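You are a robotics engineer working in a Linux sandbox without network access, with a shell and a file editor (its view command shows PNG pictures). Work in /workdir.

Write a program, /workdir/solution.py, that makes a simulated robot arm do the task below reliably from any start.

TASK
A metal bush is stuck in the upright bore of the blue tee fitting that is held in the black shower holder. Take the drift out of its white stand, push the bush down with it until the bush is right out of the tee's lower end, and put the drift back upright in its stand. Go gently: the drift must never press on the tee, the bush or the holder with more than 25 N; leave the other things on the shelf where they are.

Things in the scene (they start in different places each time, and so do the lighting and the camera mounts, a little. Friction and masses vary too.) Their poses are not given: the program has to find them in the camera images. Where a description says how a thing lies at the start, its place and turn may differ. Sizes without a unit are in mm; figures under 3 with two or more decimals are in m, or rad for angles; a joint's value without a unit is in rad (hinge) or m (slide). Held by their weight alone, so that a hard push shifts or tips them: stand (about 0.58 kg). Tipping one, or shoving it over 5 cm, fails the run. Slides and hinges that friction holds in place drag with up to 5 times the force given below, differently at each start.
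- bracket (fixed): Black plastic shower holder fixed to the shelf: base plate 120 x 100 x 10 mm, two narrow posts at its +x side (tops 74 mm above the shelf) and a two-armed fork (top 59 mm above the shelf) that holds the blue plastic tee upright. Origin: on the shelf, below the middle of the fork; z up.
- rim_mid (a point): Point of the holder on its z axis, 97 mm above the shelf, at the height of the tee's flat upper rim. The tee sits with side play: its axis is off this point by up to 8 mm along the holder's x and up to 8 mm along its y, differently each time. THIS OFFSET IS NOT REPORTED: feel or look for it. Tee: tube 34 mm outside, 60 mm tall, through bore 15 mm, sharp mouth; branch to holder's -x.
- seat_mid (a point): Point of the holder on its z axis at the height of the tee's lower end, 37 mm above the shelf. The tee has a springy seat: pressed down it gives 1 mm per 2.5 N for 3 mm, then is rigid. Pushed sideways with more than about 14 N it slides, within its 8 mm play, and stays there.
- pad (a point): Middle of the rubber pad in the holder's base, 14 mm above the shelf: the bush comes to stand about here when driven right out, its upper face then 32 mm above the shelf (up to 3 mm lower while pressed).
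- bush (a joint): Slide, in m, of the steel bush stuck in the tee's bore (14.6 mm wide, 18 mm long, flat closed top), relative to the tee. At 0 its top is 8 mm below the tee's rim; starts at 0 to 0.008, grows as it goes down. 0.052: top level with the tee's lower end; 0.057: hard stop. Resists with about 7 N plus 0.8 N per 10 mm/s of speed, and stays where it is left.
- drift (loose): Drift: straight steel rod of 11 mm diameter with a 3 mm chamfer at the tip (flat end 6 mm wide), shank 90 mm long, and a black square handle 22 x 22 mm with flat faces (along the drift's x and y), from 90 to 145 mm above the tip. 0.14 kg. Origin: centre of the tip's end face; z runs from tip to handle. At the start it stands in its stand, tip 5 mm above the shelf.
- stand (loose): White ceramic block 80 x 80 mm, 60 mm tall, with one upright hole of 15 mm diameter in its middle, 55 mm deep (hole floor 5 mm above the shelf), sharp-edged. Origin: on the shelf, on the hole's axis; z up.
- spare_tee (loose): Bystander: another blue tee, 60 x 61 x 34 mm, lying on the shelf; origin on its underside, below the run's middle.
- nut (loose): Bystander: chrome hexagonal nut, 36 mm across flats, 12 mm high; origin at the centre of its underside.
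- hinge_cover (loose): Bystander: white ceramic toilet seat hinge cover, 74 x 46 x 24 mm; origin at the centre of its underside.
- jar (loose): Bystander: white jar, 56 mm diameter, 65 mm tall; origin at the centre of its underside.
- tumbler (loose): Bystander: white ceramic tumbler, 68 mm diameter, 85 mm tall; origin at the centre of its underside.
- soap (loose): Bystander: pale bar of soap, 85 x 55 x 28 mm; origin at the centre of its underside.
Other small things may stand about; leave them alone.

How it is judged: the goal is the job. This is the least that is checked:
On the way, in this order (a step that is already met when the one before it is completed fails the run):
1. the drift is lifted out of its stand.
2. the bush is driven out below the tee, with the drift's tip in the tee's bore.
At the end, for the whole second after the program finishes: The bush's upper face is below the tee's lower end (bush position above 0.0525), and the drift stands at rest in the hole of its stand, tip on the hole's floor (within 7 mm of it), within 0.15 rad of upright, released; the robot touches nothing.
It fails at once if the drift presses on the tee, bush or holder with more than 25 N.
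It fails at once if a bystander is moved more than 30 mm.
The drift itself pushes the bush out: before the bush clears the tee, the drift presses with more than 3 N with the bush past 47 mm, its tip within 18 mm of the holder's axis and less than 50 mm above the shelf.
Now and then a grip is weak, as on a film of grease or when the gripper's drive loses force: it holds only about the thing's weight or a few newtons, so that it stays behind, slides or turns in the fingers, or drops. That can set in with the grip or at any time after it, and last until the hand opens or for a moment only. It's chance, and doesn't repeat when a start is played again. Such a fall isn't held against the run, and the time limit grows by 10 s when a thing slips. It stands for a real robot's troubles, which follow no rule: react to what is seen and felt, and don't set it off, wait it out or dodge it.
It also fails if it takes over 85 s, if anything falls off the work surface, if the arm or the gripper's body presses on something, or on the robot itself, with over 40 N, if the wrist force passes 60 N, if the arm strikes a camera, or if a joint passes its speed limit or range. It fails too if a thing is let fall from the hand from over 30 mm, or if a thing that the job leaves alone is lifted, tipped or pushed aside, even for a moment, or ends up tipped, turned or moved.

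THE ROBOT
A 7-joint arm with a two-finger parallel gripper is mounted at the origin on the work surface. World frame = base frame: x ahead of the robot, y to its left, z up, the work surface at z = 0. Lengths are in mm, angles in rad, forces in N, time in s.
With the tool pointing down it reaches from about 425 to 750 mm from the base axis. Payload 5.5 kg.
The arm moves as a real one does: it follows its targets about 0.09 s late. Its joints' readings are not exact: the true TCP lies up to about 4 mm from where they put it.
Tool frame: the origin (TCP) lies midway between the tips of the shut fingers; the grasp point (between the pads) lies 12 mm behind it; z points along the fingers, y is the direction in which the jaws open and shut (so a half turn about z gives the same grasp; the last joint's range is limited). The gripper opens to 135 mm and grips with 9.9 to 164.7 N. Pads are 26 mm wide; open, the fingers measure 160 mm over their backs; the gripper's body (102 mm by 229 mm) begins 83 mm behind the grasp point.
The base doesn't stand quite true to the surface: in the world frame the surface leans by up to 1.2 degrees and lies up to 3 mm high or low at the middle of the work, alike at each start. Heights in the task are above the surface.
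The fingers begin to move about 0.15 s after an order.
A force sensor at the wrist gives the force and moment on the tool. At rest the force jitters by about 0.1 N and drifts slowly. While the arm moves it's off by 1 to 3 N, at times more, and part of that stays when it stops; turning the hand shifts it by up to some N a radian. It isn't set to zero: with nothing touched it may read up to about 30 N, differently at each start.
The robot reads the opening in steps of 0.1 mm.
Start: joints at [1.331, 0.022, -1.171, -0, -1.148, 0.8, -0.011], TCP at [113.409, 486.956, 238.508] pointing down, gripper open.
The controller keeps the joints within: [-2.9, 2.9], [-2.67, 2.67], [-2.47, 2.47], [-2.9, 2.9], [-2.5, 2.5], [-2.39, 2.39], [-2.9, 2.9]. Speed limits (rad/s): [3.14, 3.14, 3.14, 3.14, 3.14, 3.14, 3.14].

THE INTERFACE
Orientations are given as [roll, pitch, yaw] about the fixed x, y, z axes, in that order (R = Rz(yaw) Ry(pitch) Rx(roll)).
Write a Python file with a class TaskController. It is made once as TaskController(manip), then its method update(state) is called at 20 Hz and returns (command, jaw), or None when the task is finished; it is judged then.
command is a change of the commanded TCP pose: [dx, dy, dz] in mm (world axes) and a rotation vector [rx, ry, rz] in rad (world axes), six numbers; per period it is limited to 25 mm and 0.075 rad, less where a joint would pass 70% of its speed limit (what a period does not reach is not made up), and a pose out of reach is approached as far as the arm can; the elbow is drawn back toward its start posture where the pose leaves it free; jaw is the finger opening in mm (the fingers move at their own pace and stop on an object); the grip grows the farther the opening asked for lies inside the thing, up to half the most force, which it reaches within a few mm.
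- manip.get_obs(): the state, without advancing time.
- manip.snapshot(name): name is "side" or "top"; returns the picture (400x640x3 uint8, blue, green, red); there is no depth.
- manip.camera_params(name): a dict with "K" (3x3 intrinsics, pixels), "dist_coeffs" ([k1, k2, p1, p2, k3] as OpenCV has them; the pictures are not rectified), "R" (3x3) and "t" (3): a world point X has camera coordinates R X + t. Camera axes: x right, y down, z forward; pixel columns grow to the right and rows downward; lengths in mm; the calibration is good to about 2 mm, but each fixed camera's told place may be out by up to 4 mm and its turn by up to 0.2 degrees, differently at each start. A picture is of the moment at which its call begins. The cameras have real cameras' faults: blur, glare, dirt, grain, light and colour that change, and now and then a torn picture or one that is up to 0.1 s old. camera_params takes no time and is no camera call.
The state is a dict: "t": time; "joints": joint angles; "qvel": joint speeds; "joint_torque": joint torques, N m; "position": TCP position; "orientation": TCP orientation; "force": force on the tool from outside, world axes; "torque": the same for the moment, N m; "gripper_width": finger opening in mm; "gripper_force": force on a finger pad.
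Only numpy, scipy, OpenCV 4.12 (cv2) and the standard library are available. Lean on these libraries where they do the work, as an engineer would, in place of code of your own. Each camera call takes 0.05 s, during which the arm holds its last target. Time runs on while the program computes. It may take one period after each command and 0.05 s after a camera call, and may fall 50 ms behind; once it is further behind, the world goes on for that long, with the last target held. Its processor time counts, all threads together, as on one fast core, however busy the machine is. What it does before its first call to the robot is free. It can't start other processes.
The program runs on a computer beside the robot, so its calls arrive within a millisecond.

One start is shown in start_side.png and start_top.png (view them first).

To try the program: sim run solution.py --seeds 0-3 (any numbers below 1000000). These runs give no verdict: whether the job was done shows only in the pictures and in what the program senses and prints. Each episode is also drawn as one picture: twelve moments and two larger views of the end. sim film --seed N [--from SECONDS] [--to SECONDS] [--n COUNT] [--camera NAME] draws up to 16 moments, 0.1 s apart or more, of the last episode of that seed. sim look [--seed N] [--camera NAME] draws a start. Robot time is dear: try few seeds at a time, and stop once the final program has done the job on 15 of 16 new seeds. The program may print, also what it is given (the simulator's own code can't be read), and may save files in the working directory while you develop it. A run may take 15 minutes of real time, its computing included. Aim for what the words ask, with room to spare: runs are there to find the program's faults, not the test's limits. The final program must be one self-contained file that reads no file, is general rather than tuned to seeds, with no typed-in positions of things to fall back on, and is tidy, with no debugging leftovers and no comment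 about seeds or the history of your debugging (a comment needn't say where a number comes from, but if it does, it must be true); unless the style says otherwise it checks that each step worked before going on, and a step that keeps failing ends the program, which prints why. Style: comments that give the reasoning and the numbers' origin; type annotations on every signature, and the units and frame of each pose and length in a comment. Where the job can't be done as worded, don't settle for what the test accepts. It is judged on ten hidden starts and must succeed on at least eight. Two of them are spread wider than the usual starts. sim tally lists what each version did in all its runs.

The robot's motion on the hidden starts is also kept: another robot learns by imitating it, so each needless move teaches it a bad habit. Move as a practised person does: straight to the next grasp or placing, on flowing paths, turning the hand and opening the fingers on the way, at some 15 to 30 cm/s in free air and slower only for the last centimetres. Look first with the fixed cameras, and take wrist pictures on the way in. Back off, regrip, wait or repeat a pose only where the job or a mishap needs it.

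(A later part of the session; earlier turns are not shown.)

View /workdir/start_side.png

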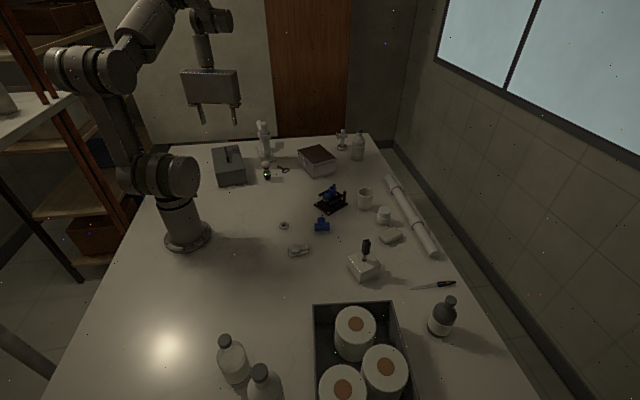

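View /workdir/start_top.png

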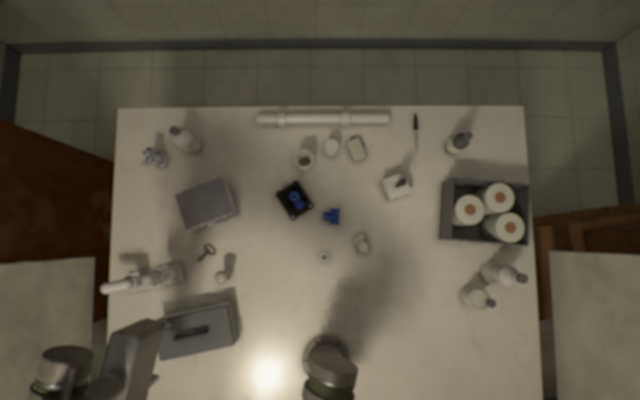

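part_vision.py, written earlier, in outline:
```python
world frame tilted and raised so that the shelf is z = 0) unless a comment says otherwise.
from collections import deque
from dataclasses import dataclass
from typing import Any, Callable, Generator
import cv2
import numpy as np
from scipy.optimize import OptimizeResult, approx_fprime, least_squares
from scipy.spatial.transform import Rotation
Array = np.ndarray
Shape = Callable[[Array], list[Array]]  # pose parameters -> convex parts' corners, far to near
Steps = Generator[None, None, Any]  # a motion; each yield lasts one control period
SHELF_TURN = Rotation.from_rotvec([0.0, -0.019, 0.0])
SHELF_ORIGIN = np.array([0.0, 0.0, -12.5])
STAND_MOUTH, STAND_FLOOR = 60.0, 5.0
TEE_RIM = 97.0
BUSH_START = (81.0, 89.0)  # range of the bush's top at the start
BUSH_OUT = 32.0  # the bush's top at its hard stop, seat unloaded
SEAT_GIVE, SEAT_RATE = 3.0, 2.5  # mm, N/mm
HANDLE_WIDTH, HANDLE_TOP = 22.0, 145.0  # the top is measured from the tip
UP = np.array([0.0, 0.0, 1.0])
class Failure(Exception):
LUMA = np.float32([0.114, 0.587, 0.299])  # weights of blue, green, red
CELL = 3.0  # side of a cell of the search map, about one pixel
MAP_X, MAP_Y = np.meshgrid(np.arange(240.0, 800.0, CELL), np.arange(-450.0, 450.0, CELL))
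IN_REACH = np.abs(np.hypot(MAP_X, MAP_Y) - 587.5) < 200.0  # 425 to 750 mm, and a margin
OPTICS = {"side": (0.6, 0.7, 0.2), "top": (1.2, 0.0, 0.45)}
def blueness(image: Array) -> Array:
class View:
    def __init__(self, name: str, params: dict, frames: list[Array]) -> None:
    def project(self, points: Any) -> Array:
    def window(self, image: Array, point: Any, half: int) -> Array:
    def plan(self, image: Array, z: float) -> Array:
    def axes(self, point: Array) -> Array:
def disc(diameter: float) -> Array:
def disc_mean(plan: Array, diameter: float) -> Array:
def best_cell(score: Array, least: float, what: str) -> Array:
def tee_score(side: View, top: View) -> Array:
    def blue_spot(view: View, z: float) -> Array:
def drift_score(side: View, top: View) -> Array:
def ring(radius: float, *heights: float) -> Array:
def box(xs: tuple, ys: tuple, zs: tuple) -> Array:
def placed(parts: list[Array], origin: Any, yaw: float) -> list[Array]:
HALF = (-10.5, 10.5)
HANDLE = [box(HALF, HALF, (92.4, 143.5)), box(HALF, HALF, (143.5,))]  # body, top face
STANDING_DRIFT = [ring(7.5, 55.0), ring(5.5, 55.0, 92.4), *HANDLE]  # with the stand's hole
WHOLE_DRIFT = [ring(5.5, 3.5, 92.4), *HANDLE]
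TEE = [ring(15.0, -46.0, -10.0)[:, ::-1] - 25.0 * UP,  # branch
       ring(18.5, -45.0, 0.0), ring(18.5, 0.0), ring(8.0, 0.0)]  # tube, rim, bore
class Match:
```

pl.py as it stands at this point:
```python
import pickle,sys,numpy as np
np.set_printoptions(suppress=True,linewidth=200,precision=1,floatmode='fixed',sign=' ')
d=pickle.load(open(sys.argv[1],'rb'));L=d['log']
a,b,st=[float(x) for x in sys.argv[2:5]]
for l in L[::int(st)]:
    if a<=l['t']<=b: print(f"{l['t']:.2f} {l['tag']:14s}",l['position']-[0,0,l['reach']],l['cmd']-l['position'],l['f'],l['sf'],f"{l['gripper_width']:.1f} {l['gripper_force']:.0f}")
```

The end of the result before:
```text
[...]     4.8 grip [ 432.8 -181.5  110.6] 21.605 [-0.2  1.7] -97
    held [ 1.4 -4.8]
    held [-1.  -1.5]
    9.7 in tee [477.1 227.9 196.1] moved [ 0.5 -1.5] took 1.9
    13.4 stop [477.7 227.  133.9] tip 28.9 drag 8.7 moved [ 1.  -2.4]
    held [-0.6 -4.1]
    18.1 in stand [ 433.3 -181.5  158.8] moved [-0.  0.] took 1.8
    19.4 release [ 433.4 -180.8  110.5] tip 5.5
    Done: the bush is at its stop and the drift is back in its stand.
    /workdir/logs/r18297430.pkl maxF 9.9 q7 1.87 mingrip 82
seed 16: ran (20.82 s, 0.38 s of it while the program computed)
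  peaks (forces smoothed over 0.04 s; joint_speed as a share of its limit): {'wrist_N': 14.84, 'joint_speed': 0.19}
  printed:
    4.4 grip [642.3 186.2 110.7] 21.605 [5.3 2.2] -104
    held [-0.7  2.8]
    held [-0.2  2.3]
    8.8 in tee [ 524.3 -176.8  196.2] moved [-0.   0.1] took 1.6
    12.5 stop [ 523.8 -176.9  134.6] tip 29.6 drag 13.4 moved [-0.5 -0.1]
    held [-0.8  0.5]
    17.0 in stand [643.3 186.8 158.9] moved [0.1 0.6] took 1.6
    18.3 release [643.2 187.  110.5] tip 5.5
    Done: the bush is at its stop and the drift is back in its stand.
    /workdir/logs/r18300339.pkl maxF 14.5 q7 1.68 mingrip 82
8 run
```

```bash
cd /workdir; cat > t8.py <<'E'
import pickle,sys,glob
import part_vision as pv
from part_vision import *
np.set_printoptions(suppress=True,linewidth=200,precision=1)
rows=[]
class M2(Match):
    def explained(s,pose):
        e=np.zeros_like(s.image);e[s.used]=s.residual(pose);global last
        last=(s.image,s.image-e,s.behind);v=super().explained(pose);print('  expl %.2f'%v,s.shades*10);return v
def sh(w):
    p=SHELF_TURN.inv().apply(w-SHELF_ORIGIN);return p
for f in sys.argv[1:]:
    d=pickle.load(open(f,'rb'));P=d['pics']
    S,T=[View(n,d['cam'][n],[p[3] for p in P[:6] if p[1]==n]) for n in('side','top')]
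    pv.Match=Match;sc=survey(S,T);g=sh(P[6][2]['position']);pv.Match=M2
    row=[]
    for i,(tag,n,st,im) in enumerate(P[6:9]):
        tcp=sh(st['position']);tip=np.r_[tcp[:2]+sc.tip_side[:2]-g[:2],tcp[2]-105]
        j=Rotation.from_euler('xyz',st['orientation']).apply([0,1,0])
        print(f,tag,st['t'],fit_held(View(n,d['cam'][n],[im]*3),sc.scenery,tip,105,j,i==0))
        for a in last:
            c=np.zeros((80,34));c[:min(80,a.shape[0]),:min(34,a.shape[1])]=a[:80,:34];row.append(c)
    rows.append(np.hstack(row))
cv2.imwrite('pics/a.png',cv2.resize((np.vstack(rows).clip(0,1.3)*196).astype(np.uint8),None,fx=6,fy=6,interpolation=0))
E
python3 t8.py logs/r18243383.pkl logs/r18250753.pkl logs/r18297430.pkl; python3 pl.py logs/r18243383.pkl 7.6 13 2; python3 pl.py logs/r18250753.pkl 15 18.3 2; python3 pl.py logs/r18292524.pkl 8 13 1
```

View /workdir/pics/a.png

```text
  expl 0.92 [ 5.8 -0.8  6.3  3.6  3.1  7.1]
logs/r18243383.pkl see_he 5.2583 [-0.6  1.9]
  expl 0.92 [5.2 5.5 2.6 9.7 5.8]
logs/r18243383.pkl transf/see_he 8.0 [-1.7 12. ]
  expl 0.94 [ 5.8 -0.8  5.8  2.6  1.8  5.6]
logs/r18250753.pkl see_he 4.85 [-2.4  2.9]
  expl 0.92 [5.3 5.6 2.5 1.8 5.2]
logs/r18250753.pkl transf/see_he 7.25 [-4.1  2.6]
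  expl 0.86 [5.3 4.5 2.4 2.5 4.8]
logs/r18250753.pkl transf/see_he 15.45 [-3.  14.4]
  expl 0.95 [6.5 7.9 5.8 2.8 1.8 6.1]
logs/r18297430.pkl see_he 4.9 [ 1.4 -5.4]
  expl 0.93 [5.9 6.5 4.9 4.3 5.7]
logs/r18297430.pkl transf/see_he 7.75 [ 1.  -4.9]
  expl 0.94 [5.6 6.7 2.7 2.7 5.5]
logs/r18297430.pkl transf/see_he 16.4 [ 1.2 -4.3]
7.65 transf         [ 577.8  112.5  140.4] [ 4.5 11.6 -2.4] [ 2.0  8.3  3.2] [-0.6  0.2] 21.9 82
7.75 transf         [ 580.4  122.9  139.9] [ 2.4  4.6 -1.9] [ 2.2  7.5  3.5] [-0.5  0.1] 21.9 82
7.85 transf         [ 581.8  127.3  139.3] [ 1.1  0.5 -1.3] [ 1.7  7.7  3.2] [-0.5 -0.0] 21.9 82
7.95 transf/see_he  [ 582.3  128.3  138.9] [ 0.5 -0.4 -0.9] [ 1.5  7.3  3.1] [-0.6 -0.2] 21.9 82
8.15 transf/enter/descen [ 582.8  128.0  152.6] [ 1.1 -0.4 -4.0] [-0.2  0.2  0.5] [-0.1 -0.1] 21.9 82
8.25 transf/enter/descen [ 583.3  128.1  152.0] [ 0.9 -0.5 -9.3] [-0.2 -0.2  0.1] [ 0.0 -0.1] 21.9 82
8.35 transf/enter/descen [ 582.8  127.9  148.6] [  1.5  -0.3 -14.3] [-0.9 -0.5  1.8] [-0.3 -0.1] 21.9 82
8.45 transf/enter/descen [ 583.8  128.1  138.8] [  0.6  -0.6 -12.7] [ 0.3 -0.3  0.0] [ 0.1 -0.1] 21.9 82
8.55 transf/enter/descen [ 583.7  128.1  127.8] [ 0.7 -0.6 -8.3] [ 0.2 -0.1 -0.6] [ 0.0 -0.1] 21.9 82
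8.65 transf/enter/descen [ 583.3  128.1  118.9] [ 1.1 -0.5 -4.4] [-0.5 -0.1 -0.1] [-0.1 -0.1] 21.9 82
8.75 transf/enter/descen [ 583.5  128.1  114.1] [ 0.9 -0.6 -3.5] [-0.1 -0.3 -0.5] [-0.0 -0.1] 21.9 82
8.85 transf/enter/descen [ 584.2  128.3  111.0] [ 0.2 -0.8 -3.6] [-0.1  0.1 -0.3] [ 0.0 -0.1] 21.9 82
8.95 transf/enter/descen [ 584.3  128.3  108.3] [ 0.1 -0.8 -3.3] [-0.2 -0.2 -0.2] [-0.1 -0.1] 21.9 82
9.05 transf/enter/descen [ 584.3  128.3  106.0] [ 0.1 -0.8 -2.7] [ 0.1  0.0  0.0] [-0.0 -0.1] 21.9 82
9.15 transf/enter/descen [ 584.4  128.4  104.2] [ 0.0 -0.8 -2.4] [ 0.3  0.2  0.3] [-0.0 -0.1] 21.9 82
9.25 transf/enter/descen [ 584.4  128.4  102.7] [ 0.0 -0.8 -2.5] [ 0.3 -0.3  0.4] [-0.0 -0.1] 21.9 82
9.35 transf/enter/descen [ 584.4  128.4  101.3] [-0.0 -0.8 -2.5] [ 0.2 -0.3 -0.2] [-0.0 -0.1] 21.9 82
9.45 transf/enter/descen [ 584.4  128.4   99.8] [-0.0 -0.8 -2.5] [ 0.1 -0.2 -0.1] [-0.1 -0.1] 21.9 82
9.55 transf/enter/descen [ 584.4  128.4   98.3] [-0.0 -0.8 -2.5] [-0.2  0.1  0.0] [-0.0 -0.1] 21.9 82
9.65 transf/enter/descen [ 584.4  128.4   96.8] [-0.0 -0.8 -2.5] [ 0.1  0.4 -0.1] [ 0.0 -0.1] 21.9 82
9.75 transf/enter/descen [ 584.4  128.4   95.3] [-0.0 -0.8 -2.5] [ 0.1 -0.3  1.1] [-0.1 -0.1] 21.9 82
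9.85 transf/enter/lean [ 584.4  128.4   94.0] [-0.1 -0.9 -1.1] [-0.6  0.1  4.1] [-0.6 -0.0] 21.9 82
9.95 transf/enter/lean [ 584.5  128.4   93.5] [-0.5 -0.9 -0.6] [-0.8  0.2  5.1] [-0.9 -0.0] 21.9 82
10.05 transf/enter/lean [ 584.5  128.4   93.8] [-0.9 -0.9 -1.0] [-1.0 -0.1  4.0] [-0.9 -0.1] 21.9 82
10.15 transf/enter/hop [ 584.4  128.4   93.8] [-0.7 -0.9 -0.7] [-0.0 -0.4  4.5] [ 0.2 -0.2] 21.9 82
10.25 transf/enter/hop [ 584.5  128.4   93.6] [-0.8 -0.9  3.5] [-0.5 -0.4  4.8] [-0.8 -0.1] 21.9 82
10.35 transf/enter/hop [ 584.5  128.4   93.7] [-0.7 -0.5  4.6] [-1.6 -0.2  3.4] [-1.3 -0.2] 21.9 82
10.45 transf/enter/hop [ 585.4  128.6   95.6] [-0.3  3.4  2.6] [-1.2 -1.2 -1.1] [-1.6 -0.8] 21.9 82
10.55 transf/enter/hop [ 585.5  128.8   99.2] [-0.0  4.7 -0.9] [-1.7 -2.1 -0.3] [-2.5 -1.6] 21.9 82
10.65 transf/enter/hop/sweep [ 585.4  130.2  100.9] [-0.4  1.1 -2.7] [-2.9 -2.6 -0.2] [-3.3 -3.2] 21.9 82
10.75 transf/enter/hop/sweep [ 585.4  130.4  100.7] [-1.0 -2.0 -2.4] [-2.4 -3.5  1.0] [-3.0 -3.7] 21.9 82
10.85 drive_/push    [ 585.4  130.4  100.7] [-1.3 -2.4 -3.2] [-2.3 -3.5  0.3] [-2.9 -3.8] 21.9 82
10.95 drive_/push    [ 585.4  130.4  100.6] [-1.7 -3.0 -4.6] [-2.2 -3.2  0.1] [-3.0 -3.8] 21.9 82
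11.05 drive_/push    [ 584.1  129.7   98.7] [-0.5 -2.5 -4.2] [-0.2 -0.3  0.3] [-0.1 -0.3] 21.9 82
11.15 drive_/push    [ 584.1  129.0   95.7] [-0.5 -1.8 -2.7] [ 0.5 -0.3  0.2] [ 0.0 -0.1] 21.9 82
11.25 drive_/push    [ 584.2  128.6   93.5] [-0.7 -1.3 -1.9] [-0.3  0.8  5.3] [-0.5  1.0] 21.9 82
11.35 drive_/push    [ 584.3  128.3   92.1] [-1.0 -0.8 -1.3] [-0.9  1.5 12.6] [-1.4  1.8] 21.9 82
11.45 drive_/push    [ 584.3  128.4   91.5] [-1.1 -0.6 -1.4] [-0.9  1.7 12.0] [-1.5  1.8] 21.9 82
11.55 drive_/push    [ 584.2  128.3   90.8] [-1.3 -0.3 -1.4] [-0.9  2.0 12.4] [-1.4  1.8] 21.9 82
11.65 drive_/push    [ 584.2  128.3   90.1] [-1.4 -0.1 -1.4] [-0.9  1.4 12.4] [-1.3  1.8] 21.9 82
11.75 drive_/push    [ 584.2  128.3   89.4] [-1.5  0.2 -1.4] [-1.0  1.6 12.5] [-1.2  1.8] 21.9 82
11.85 drive_/push    [ 584.1  128.3   88.8] [-1.6  0.4 -1.7] [-0.9  1.4 12.4] [-1.1  1.8] 21.9 82
11.95 drive_/push    [ 584.1  128.3   88.0] [-1.7  0.6 -2.6] [-0.5  1.6 12.9] [-1.0  1.8] 21.9 82
12.05 drive_/push    [ 584.0  128.3   86.6] [-1.8  0.8 -3.6] [-0.3  1.7 13.1] [-0.8  1.7] 21.9 82
12.15 drive_/push    [ 584.0  128.3   84.5] [-1.8  1.0 -4.1] [  0.5   1.4  13.9] [-0.3  1.6] 21.9 82
12.25 drive_/push    [ 583.9  128.3   82.1] [-1.7  1.2 -4.1] [  0.3   1.3  14.1] [ 0.2  1.5] 21.9 82
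12.35 drive_/push    [ 583.8  128.3   79.6] [-1.5  1.4 -4.1] [  1.5   1.4  13.7] [ 0.8  1.5] 21.9 82
12.45 drive_/push    [ 583.8  128.3   77.2] [-1.3  1.6 -4.2] [  1.3   1.1  14.0] [ 1.3  1.3] 21.9 82
12.55 drive_/push    [ 583.7  128.3   74.9] [-1.1  1.8 -4.5] [  1.5   1.0  13.6] [ 1.7  1.3] 21.9 82
12.65 drive_/push    [ 583.7  128.3   72.8] [-0.8  1.9 -4.8] [  2.2   1.1  13.2] [ 2.0  1.3] 21.8 82
12.75 drive_/push    [ 583.6  128.3   70.7] [-0.4  2.1 -5.3] [  2.3   1.0  13.8] [ 2.2  1.1] 21.8 82
12.85 drive_/push    [ 583.6  128.3   68.7] [-0.1  2.3 -5.8] [  2.4   0.6  13.8] [ 2.3  1.0] 21.8 82
12.95 drive_/push    [ 583.7  128.3   66.9] [ 0.0  2.3 -6.4] [  1.5   0.9  14.1] [ 1.1  0.8] 21.9 82
15.05 transf         [581.5 -60.5 130.1] [  0.9  -5.4 -16.3] [-0.2 -1.9  1.0] [-0.0 -0.6] 21.6 82
15.15 transf         [581.5 -65.9 118.3] [  0.9  -1.0 -13.9] [-0.2 -1.1  0.2] [ 0.0 -0.4] 21.6 82
15.25 transf         [581.1 -67.2 107.4] [ 1.3  0.3 -6.3] [-0.2 -0.2 -1.7] [ 0.0 -0.2] 21.6 82
15.35 transf/settle/wait [581.0 -66.9 102.0] [ 1.4 -0.1 -1.0] [-0.3 -0.1 -1.3] [ 0.0 -0.1] 21.6 82
15.45 transf/enter/descen [581.2 -66.7 112.7] [ 1.2 -0.3 -1.6] [ 0.0 -0.2  0.6] [-0.0 -0.0] 21.6 82
15.60 transf/enter/descen [581.5 -66.6 112.3] [ 0.9 -0.4 -5.9] [ 0.1  0.4  1.5] [-0.1  0.0] 21.6 82
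15.70 transf/enter/descen [581.4 -66.5 108.5] [ 1.0 -0.5 -9.2] [ 0.2  0.1  1.5] [ 0.0 -0.0] 21.6 82
15.80 transf/enter/descen [581.7 -66.5 102.2] [  0.6  -0.5 -11.2] [ 0.3 -0.0  1.5] [ 0.0 -0.0] 21.6 82
15.90 transf/enter/descen [582.1 -66.5  94.0] [  0.3  -0.4 -10.1] [-0.2 -0.3  0.3] [ 0.0  0.0] 21.6 82
16.00 transf/enter/descen [582.1 -66.5  86.5] [ 0.3 -0.4 -8.3] [ 0.9  0.2 -0.0] [-0.0 -0.0] 21.6 82
16.10 transf/enter/descen [582.2 -66.5  80.3] [ 0.1 -0.4 -6.8] [ 0.3  0.8  0.0] [-0.0 -0.0] 21.6 82
16.20 transf/enter/descen [582.3 -66.6  75.4] [ 0.0 -0.4 -5.4] [ 0.2  0.1  0.7] [-0.0 -0.0] 21.6 82
16.30 transf/enter/descen [582.4 -66.6  71.6] [-0.0 -0.4 -4.1] [ 0.2 -0.4  0.5] [-0.0  0.0] 21.6 82
16.40 transf/enter/descen [582.5 -66.6  68.8] [-0.1 -0.4 -3.1] [ 0.3  0.1  0.2] [-0.0  0.0] 21.6 82
16.50 transf/enter/descen [582.5 -66.6  66.9] [-0.1 -0.3 -2.7] [ 0.0 -0.2  0.7] [ 0.0  0.0] 21.6 82
16.60 transf/enter/descen [582.5 -66.6  65.4] [-0.2 -0.3 -2.7] [ 0.1 -0.0  0.7] [-0.0  0.0] 21.6 82
16.70 transf/enter/descen [582.6 -66.6  64.0] [-0.2 -0.3 -2.8] [ 0.0  0.2  0.8] [ 0.0 -0.0] 21.6 82
16.80 transf/enter/descen [582.6 -66.6  62.6] [-0.2 -0.3 -2.8] [ 0.1 -0.2  0.4] [-0.0  0.0] 21.6 82
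16.90 transf/enter/descen [582.6 -66.6  61.1] [-0.2 -0.3 -2.9] [ 0.3  0.3  0.8] [-0.0  0.0] 21.6 82
17.00 transf/enter/descen [582.6 -66.6  59.7] [-0.2 -0.3 -3.0] [ 0.2  0.2  0.4] [-0.0 -0.0] 21.6 82
17.10 transf/enter/descen [582.6 -66.6  58.3] [-0.2 -0.3 -3.1] [-0.0 -0.2  0.5] [-0.0 -0.0] 21.6 82
17.20 transf/enter/descen [582.6 -66.6  56.9] [-0.3 -0.3 -3.2] [-0.0 -0.3  0.4] [-0.0 -0.0] 21.6 82
17.30 transf/enter/descen [582.7 -66.6  55.5] [-0.3 -0.3 -3.3] [-0.1 -0.0  0.7] [-0.1  0.0] 21.6 82
17.40 set_do/descen  [582.7 -66.6  54.1] [-0.3 -0.3 -3.6] [-0.1 -0.1  0.7] [-0.0 -0.0] 21.6 82
17.50 set_do/descen  [582.8 -66.7  52.6] [-0.4 -0.3 -5.9] [ 0.1 -0.1  0.8] [-0.0 -0.0] 21.6 82
17.60 set_do/descen  [582.9 -66.7  49.7] [-0.5 -0.3 -9.4] [ 0.6  0.3  0.9] [-0.0 -0.0] 21.6 82
17.70 set_do/descen  [583.0 -66.7  44.7] [ -0.6  -0.2 -12.2] [ 0.3 -0.6  1.3] [-0.0 -0.0] 21.6 82
17.80 set_do/descen  [583.2 -66.8  38.0] [ -0.8  -0.2 -12.2] [ 1.0 -0.0  2.1] [ 0.1 -0.0] 21.6 82
17.90 set_do/descen  [583.0 -66.7  30.2] [-0.6 -0.2 -9.9] [-0.1 -0.3  1.6] [-0.0  0.0] 21.6 82
18.00 set_do/descen  [582.7 -66.7  23.5] [-0.3 -0.2 -7.3] [-0.0 -0.4  0.1] [-0.0  0.0] 21.6 82
18.10 set_do/descen  [582.6 -66.7  18.5] [-0.2 -0.2 -5.2] [-0.4 -0.2  0.4] [-0.0 -0.0] 21.6 82
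18.20 set_do/releas/until [582.8 -66.7  16.7] [-0.5 -0.2  0.1] [-3.5  1.3 24.6] [-4.6  1.3] 21.6 82
18.30 set_do/releas/until [582.8 -66.7  16.7] [-0.5 -0.2  0.1] [-3.6  1.5 25.1] [-4.6  1.3] 21.6 82
8.03 transf/enter/descen [442.6 -88.7  95.7] [-0.1 -0.3 -2.5] [ 0.0 -0.0  0.2] [ 0.0 -0.0] 21.9 20
8.08 transf/enter/descen [442.6 -88.7  95.0] [-0.1 -0.3 -2.5] [-0.2 -0.2  0.1] [ 0.0 -0.0] 21.9 20
8.13 transf/enter/descen [442.6 -88.7  94.2] [-0.1 -0.3 -2.5] [ 0.2  0.1  0.3] [ 0.0 -0.0] 21.9 20
8.18 transf/enter/descen [442.6 -88.7  93.4] [-0.1 -0.3 -2.5] [ 0.1  0.2 -0.1] [ 0.0 -0.0] 21.9 20
8.23 transf/enter/descen [442.6 -88.7  92.7] [-0.1 -0.3 -2.5] [ 0.1  0.1  0.1] [ 0.0  0.0] 21.9 20
8.28 transf/enter/descen [442.6 -88.7  91.9] [-0.1 -0.3 -2.5] [-0.1  0.2 -0.0] [-0.0  0.0] 21.9 20
8.33 drive_/push    [442.6 -88.7  91.2] [-0.1 -0.3 -2.5] [-0.0  0.3 -0.0] [ 0.0 -0.0] 21.9 20
8.38 drive_/push    [442.6 -88.7  90.4] [-0.1 -0.3 -2.5] [ 0.2  0.2 -0.1] [ 0.0 -0.0] 21.9 20
8.43 drive_/push    [442.6 -88.7  89.7] [-0.1 -0.3 -2.5] [ 0.4  0.2  0.4] [ 0.0 -0.0] 21.9 20
8.48 drive_/push    [442.6 -88.7  89.0] [-0.1 -0.3 -2.5] [ 0.1 -0.0 -0.1] [ 0.0 -0.0] 21.9 20
8.53 drive_/push    [442.6 -88.7  88.2] [-0.1 -0.3 -2.5] [ 0.3 -0.0 -0.1] [ 0.0 -0.0] 21.9 20
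8.58 drive_/push    [442.6 -88.7  87.4] [-0.1 -0.3 -2.5] [ 0.3  0.1  0.1] [ 0.0 -0.0] 21.9 20
8.63 drive_/push    [442.6 -88.7  86.7] [-0.1 -0.3 -2.5] [ 0.4 -0.1  0.4] [ 0.1 -0.0] 21.9 20
8.68 drive_/push    [442.6 -88.7  86.0] [-0.1 -0.3 -2.5] [ 0.4  0.1  1.5] [-0.1  0.0] 21.9 20
8.73 drive_/regrip/wait [442.6 -88.8  85.3] [-0.2 -0.2  1.0] [ 0.2  0.1  3.1] [-0.1  0.0] 21.9 20
8.78 drive_/regrip/wait [442.7 -88.8  84.9] [-0.2 -0.2  1.5] [-0.0  0.1  2.4] [-0.2  0.1] 21.9 20
8.83 drive_/regrip/wait [442.7 -88.8  84.9] [-0.2 -0.2  1.4] [-0.5  0.1  2.5] [-0.4  0.2] 21.9 20
8.88 drive_/regrip/wait [442.7 -88.8  84.9] [-0.2 -0.2  1.4] [-0.5  0.2  2.7] [-0.4  0.1] 21.9 20
8.93 drive_/regrip/wait [442.7 -88.8  84.9] [-0.2 -0.2  1.4] [-0.0 -0.0  1.1] [ 0.0 -0.0] 25.9 0
8.98 drive_/regrip/wait [442.7 -88.8  84.9] [-0.2 -0.2  1.4] [ 0.0  0.0  1.2] [-0.0 -0.1] 28.6 0
9.03 drive_/regrip/wait [442.7 -88.8  84.9] [-0.2 -0.2  1.4] [ 0.0 -0.2  1.1] [ 0.0 -0.1] 25.2 0
9.08 drive_/regrip/wait [442.7 -88.8  84.9] [-0.2 -0.2  1.4] [ 0.2 -0.1  1.2] [ 0.1 -0.0] 21.6 82
9.13 drive_/push    [442.7 -88.8  86.5] [-0.2 -0.2  0.7] [-0.1 -0.0  1.4] [-0.0 -0.0] 21.6 82
9.18 drive_/push    [442.7 -88.8  86.5] [-0.2 -0.2 -0.1] [ 0.1  0.1  1.4] [-0.1 -0.0] 21.6 82
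9.23 drive_/push    [442.7 -88.8  86.5] [-0.2 -0.2 -0.8] [ 0.0 -0.2  1.3] [-0.0 -0.0] 21.6 82
9.28 drive_/push    [442.7 -88.8  86.5] [-0.2 -0.2 -1.6] [ 0.0 -0.1  1.3] [-0.1 -0.0] 21.6 82
9.33 drive_/push    [442.7 -88.8  86.5] [-0.2 -0.2 -2.3] [ 0.2 -0.1  1.2] [-0.0  0.0] 21.6 82
9.38 drive_/push    [442.7 -88.8  86.5] [-0.2 -0.2 -3.1] [ 0.2 -0.0  1.2] [-0.0  0.0] 21.6 82
9.43 drive_/push    [442.7 -88.8  86.5] [-0.2 -0.2 -3.8] [ 0.1 -0.4  1.2] [-0.0  0.0] 21.6 82
9.48 drive_/push    [442.7 -88.8  86.5] [-0.2 -0.2 -4.6] [-0.4  0.1  1.3] [-0.2  0.0] 21.6 82
9.53 drive_/push    [442.8 -88.8  86.2] [-0.3 -0.2 -5.0] [ 0.4 -0.7  2.9] [ 0.1 -0.1] 21.6 82
9.58 drive_/push    [442.6 -88.8  85.3] [-0.2 -0.2 -4.8] [-0.1 -0.1  4.8] [ 0.5 -0.2] 21.6 82
9.63 drive_/push    [442.8 -88.8  84.2] [-0.3 -0.2 -4.3] [-0.1  0.3  8.5] [-0.3  0.0] 21.6 82
9.68 drive_/push    [442.8 -88.8  83.6] [-0.4 -0.2 -4.0] [-0.4  0.2 12.6] [-0.9  0.2] 21.6 82
9.73 drive_/push    [442.8 -88.8  83.2] [-0.4 -0.2 -3.9] [-0.5  0.4 12.5] [-0.8  0.2] 21.6 82
9.78 drive_/push    [442.8 -88.8  82.7] [-0.4 -0.2 -3.9] [-0.5  0.3 12.5] [-0.9  0.2] 21.6 82
9.83 drive_/push    [442.8 -88.8  82.4] [-0.4 -0.2 -4.1] [-0.3  0.4 12.2] [-0.8  0.2] 21.6 82
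9.88 drive_/push    [442.8 -88.8  82.0] [-0.4 -0.2 -4.4] [-0.4  0.4 12.3] [-0.9  0.2] 21.6 82
9.93 drive_/push    [442.8 -88.8  81.6] [-0.4 -0.2 -5.0] [-0.4  0.2 12.7] [-0.8  0.2] 21.6 82
9.98 drive_/push    [442.7 -88.8  81.0] [-0.4 -0.2 -5.5] [-0.5  0.3 12.9] [-0.9  0.2] 21.6 82
10.03 drive_/push    [442.8 -88.8  80.2] [-0.5 -0.2 -6.0] [-0.7  0.5 13.2] [-1.0  0.3] 21.6 82
10.08 drive_/push    [442.7 -88.8  79.2] [-0.5 -0.1 -6.3] [-0.6  0.2 13.3] [-1.0  0.3] 21.6 82
10.13 drive_/push    [442.7 -88.8  78.1] [-0.5 -0.1 -6.4] [-0.5  0.3 13.4] [-1.0  0.3] 21.6 82
10.18 drive_/push    [442.7 -88.8  76.9] [-0.5 -0.1 -6.4] [-0.5  0.6 13.0] [-0.9  0.3] 21.6 82
10.23 drive_/push    [442.7 -88.8  75.7] [-0.5 -0.1 -6.4] [-0.2  0.8 13.5] [-0.9  0.3] 21.6 82
10.28 drive_/push    [442.7 -88.8  74.4] [-0.6 -0.1 -6.4] [-0.8  0.3 14.1] [-0.9  0.2] 21.6 82
10.33 drive_/push    [442.7 -88.8  73.2] [-0.6 -0.1 -6.5] [-1.0  0.1 13.4] [-0.8  0.3] 21.6 82
10.38 drive_/push    [442.7 -88.8  71.9] [-0.6 -0.1 -6.5] [-0.6  0.1 13.7] [-0.8  0.3] 21.6 82
10.43 drive_/push    [442.7 -88.8  70.7] [-0.6 -0.1 -6.5] [-0.7  0.3 13.3] [-0.9  0.3] 21.6 82
10.48 drive_/push    [442.7 -88.8  69.4] [-0.6 -0.1 -6.5] [-0.3  0.3 13.6] [-0.8  0.3] 21.6 82
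10.53 drive_/push    [442.7 -88.8  68.2] [-0.6 -0.1 -6.5] [-0.7  0.4 13.9] [-0.8  0.3] 21.6 82
10.58 drive_/push    [442.7 -88.8  67.0] [-0.6 -0.1 -6.5] [-0.5  0.2 13.7] [-0.8  0.3] 21.6 82
10.63 drive_/push    [442.7 -88.8  65.7] [-0.6 -0.0 -6.5] [-0.1 -0.0 13.6] [-0.8  0.3] 21.6 82
10.68 drive_/push    [442.6 -88.8  64.4] [-0.6 -0.0 -6.5] [-0.5  0.4 13.7] [-0.8  0.3] 21.6 82
10.73 drive_/push    [442.7 -88.8  63.2] [-0.6 -0.0 -6.5] [-0.4  0.6 13.4] [-0.7  0.3] 21.6 82
10.78 drive_/push    [442.6 -88.8  61.9] [-0.6 -0.0 -6.5] [-0.3  0.3 13.1] [-0.8  0.3] 21.6 82
10.83 drive_/push    [442.7 -88.8  60.7] [-0.6 -0.0 -6.5] [-0.4  0.5 13.2] [-0.7  0.3] 21.6 82
10.88 drive_/push    [442.6 -88.8  59.4] [-0.6 -0.0 -6.5] [-0.6  0.6 13.5] [-0.7  0.4] 21.6 82
10.93 drive_/push    [442.7 -88.9  58.2] [-0.7  0.0 -6.5] [-0.4  0.5 13.7] [-0.7  0.3] 21.6 82
10.98 drive_/push    [442.6 -88.8  57.0] [-0.7  0.0 -6.5] [-0.3  0.5 13.4] [-0.8  0.4] 21.6 82
11.03 drive_/push    [442.6 -88.8  55.7] [-0.7  0.0 -6.5] [-0.5  0.6 13.5] [-0.7  0.4] 21.6 82
11.08 drive_/push    [442.6 -88.9  54.4] [-0.7  0.0 -6.5] [-0.6  1.1 13.7] [-0.7  0.4] 21.6 82
11.13 drive_/push    [442.6 -88.9  53.2] [-0.7  0.0 -6.5] [-0.4  0.3 13.3] [-0.7  0.4] 21.6 82
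11.18 drive_/push    [442.6 -88.9  52.0] [-0.7  0.0 -6.5] [-0.3  0.2 13.1] [-0.7  0.4] 21.6 82
11.23 drive_/push    [442.6 -88.9  50.7] [-0.7  0.0 -6.5] [-0.0  0.6 13.4] [-0.7  0.4] 21.6 82
11.28 drive_/push    [442.6 -88.9  49.5] [-0.7  0.0 -6.5] [  0.1   0.9  13.7] [-0.7  0.4] 21.6 82
11.33 drive_/push    [442.6 -88.9  48.2] [-0.7  0.1 -6.5] [-0.2  0.7 13.6] [-0.7  0.4] 21.6 82
11.38 drive_/push    [442.6 -88.9  47.0] [-0.7  0.1 -6.5] [  0.0   0.4  13.2] [-0.7  0.4] 21.6 82
11.43 drive_/push    [442.6 -88.9  45.8] [-0.7  0.1 -6.6] [  0.1   0.4  13.6] [-0.7  0.4] 21.6 82
11.48 drive_/push    [442.6 -88.9  44.6] [-0.7  0.1 -6.6] [-0.6  0.6 13.3] [-0.7  0.5] 21.6 82
11.53 drive_/push    [442.6 -88.9  43.3] [-0.7  0.1 -6.6] [-0.5  0.6 13.6] [-0.8  0.5] 21.6 82
11.58 drive_/push    [442.6 -88.9  42.1] [-0.7  0.1 -6.6] [-0.4  0.6 13.3] [-0.7  0.5] 21.6 82
11.63 drive_/push    [442.6 -88.9  40.9] [-0.8  0.1 -6.5] [-0.5  0.3 13.0] [-0.8  0.5] 21.6 82
11.68 drive_/push    [442.6 -88.9  39.7] [-0.8  0.1 -6.2] [-0.4  0.0 13.2] [-0.8  0.5] 21.6 82
11.73 drive_/push    [442.6 -88.9  38.6] [-0.8  0.2 -5.9] [-0.3  0.9 12.9] [-0.7  0.5] 21.6 82
11.78 drive_/push    [442.5 -88.9  37.5] [-0.8  0.2 -5.6] [-0.8  0.6 13.2] [-0.7  0.5] 21.6 82
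11.83 drive_/push    [442.6 -88.9  36.6] [-0.8  0.2 -5.3] [-0.3  0.8 12.5] [-0.7  0.5] 21.6 82
11.88 drive_/push    [442.5 -88.9  35.8] [-0.8  0.2 -5.0] [-0.1  0.2 12.4] [-0.7  0.5] 21.6 82
11.93 drive_/push    [442.5 -88.9  35.1] [-0.8  0.2 -4.7] [  0.1   0.7  12.3] [-0.6  0.5] 21.6 82
11.98 drive_/push    [442.5 -88.9  34.6] [-0.8  0.2 -4.5] [-0.3  0.4 11.8] [-0.6  0.5] 21.6 82
12.03 drive_/push    [442.5 -88.9  34.1] [-0.8  0.2 -4.3] [  0.1   0.7  11.7] [-0.6  0.5] 21.6 82
12.08 drive_/push    [442.5 -88.9  33.7] [-0.8  0.2 -4.1] [-0.2  0.3 11.9] [-0.6  0.5] 21.6 82
12.13 drive_/push    [442.5 -88.9  33.4] [-0.8  0.2 -4.1] [  0.0   0.6  11.7] [-0.6  0.5] 21.6 82
12.18 drive_/push    [442.5 -88.9  33.1] [-0.8  0.2 -4.0] [-0.3  0.3 12.0] [-0.5  0.5] 21.6 82
12.23 drive_/push    [442.5 -88.9  32.9] [-0.8  0.2 -4.0] [-0.1  0.6 12.1] [-0.5  0.5] 21.6 82
12.28 drive_/push    [442.5 -88.9  32.6] [-0.8  0.2 -4.0] [-0.2  0.5 12.2] [-0.5  0.5] 21.6 82
12.33 drive_/push    [442.5 -88.9  32.4] [-0.8  0.2 -4.0] [-0.3  0.6 11.7] [-0.5  0.5] 21.6 82
12.38 drive_/push    [442.5 -88.9  32.1] [-0.8  0.2 -4.0] [-0.2  0.5 11.9] [-0.5  0.5] 21.6 82
12.43 drive_/push    [442.5 -88.9  31.9] [-0.8  0.2 -4.0] [-0.4  0.7 12.0] [-0.5  0.5] 21.6 82
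12.48 drive_/push    [442.5 -88.9  31.6] [-0.8  0.2 -4.0] [-0.1  0.7 12.0] [-0.5  0.5] 21.6 82
12.53 drive_/push    [442.5 -88.9  31.4] [-0.8  0.2 -4.0] [-0.3  0.5 11.7] [-0.5  0.5] 21.6 82
12.58 drive_/push    [442.5 -88.9  31.1] [-0.8  0.3 -4.1] [-0.1  0.6 11.5] [-0.6  0.5] 21.6 82
12.63 drive_/push    [442.5 -88.9  30.9] [-0.8  0.2 -4.1] [-0.4  0.5 11.7] [-0.5  0.5] 21.6 82
12.68 drive_/push    [442.5 -88.9  30.7] [-0.8  0.3 -4.1] [-0.2  0.3 11.8] [-0.5  0.5] 21.6 82
12.73 drive_/push    [442.5 -88.9  30.4] [-0.8  0.3 -4.1] [-0.3  0.6 11.7] [-0.5  0.6] 21.6 82
12.78 transf         [442.5 -88.9  30.3] [-0.9  0.3  1.1] [-0.5  0.9 16.1] [-0.9  0.6] 21.6 82
12.83 transf         [442.6 -88.9  30.2] [-0.9  0.3  1.8] [-0.9  0.6 16.4] [-1.2  0.7] 21.6 82
12.88 transf         [442.6 -88.9  30.2] [-0.9  0.3  3.6] [-0.6  0.8 16.7] [-1.2  0.7] 21.6 82
12.93 transf         [442.8 -89.0  30.5] [-1.1  0.3  6.5] [-1.6  1.0  6.9] [-1.8  0.8] 21.6 82
12.98 transf         [443.5 -89.1  31.3] [-1.8  0.5 10.5] [-1.2  1.5  3.7] [-1.4  0.8] 21.6 82
Traceback (most recent call last):
  File "/workdir/t8.py", line 24, in <module>
    cv2.imwrite('pics/a.png',cv2.resize((np.vstack(rows).clip(0,1.3)*196).astype(np.uint8),None,fx=6,fy=6,interpolation=0))
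                                         ~~~~~~~~~^^^^^^
ValueError: all the input array dimensions except for the concatenation axis must match exactly, but along dimension 1, the array at index 0 has size 204 and the array at index 1 has size 306
```

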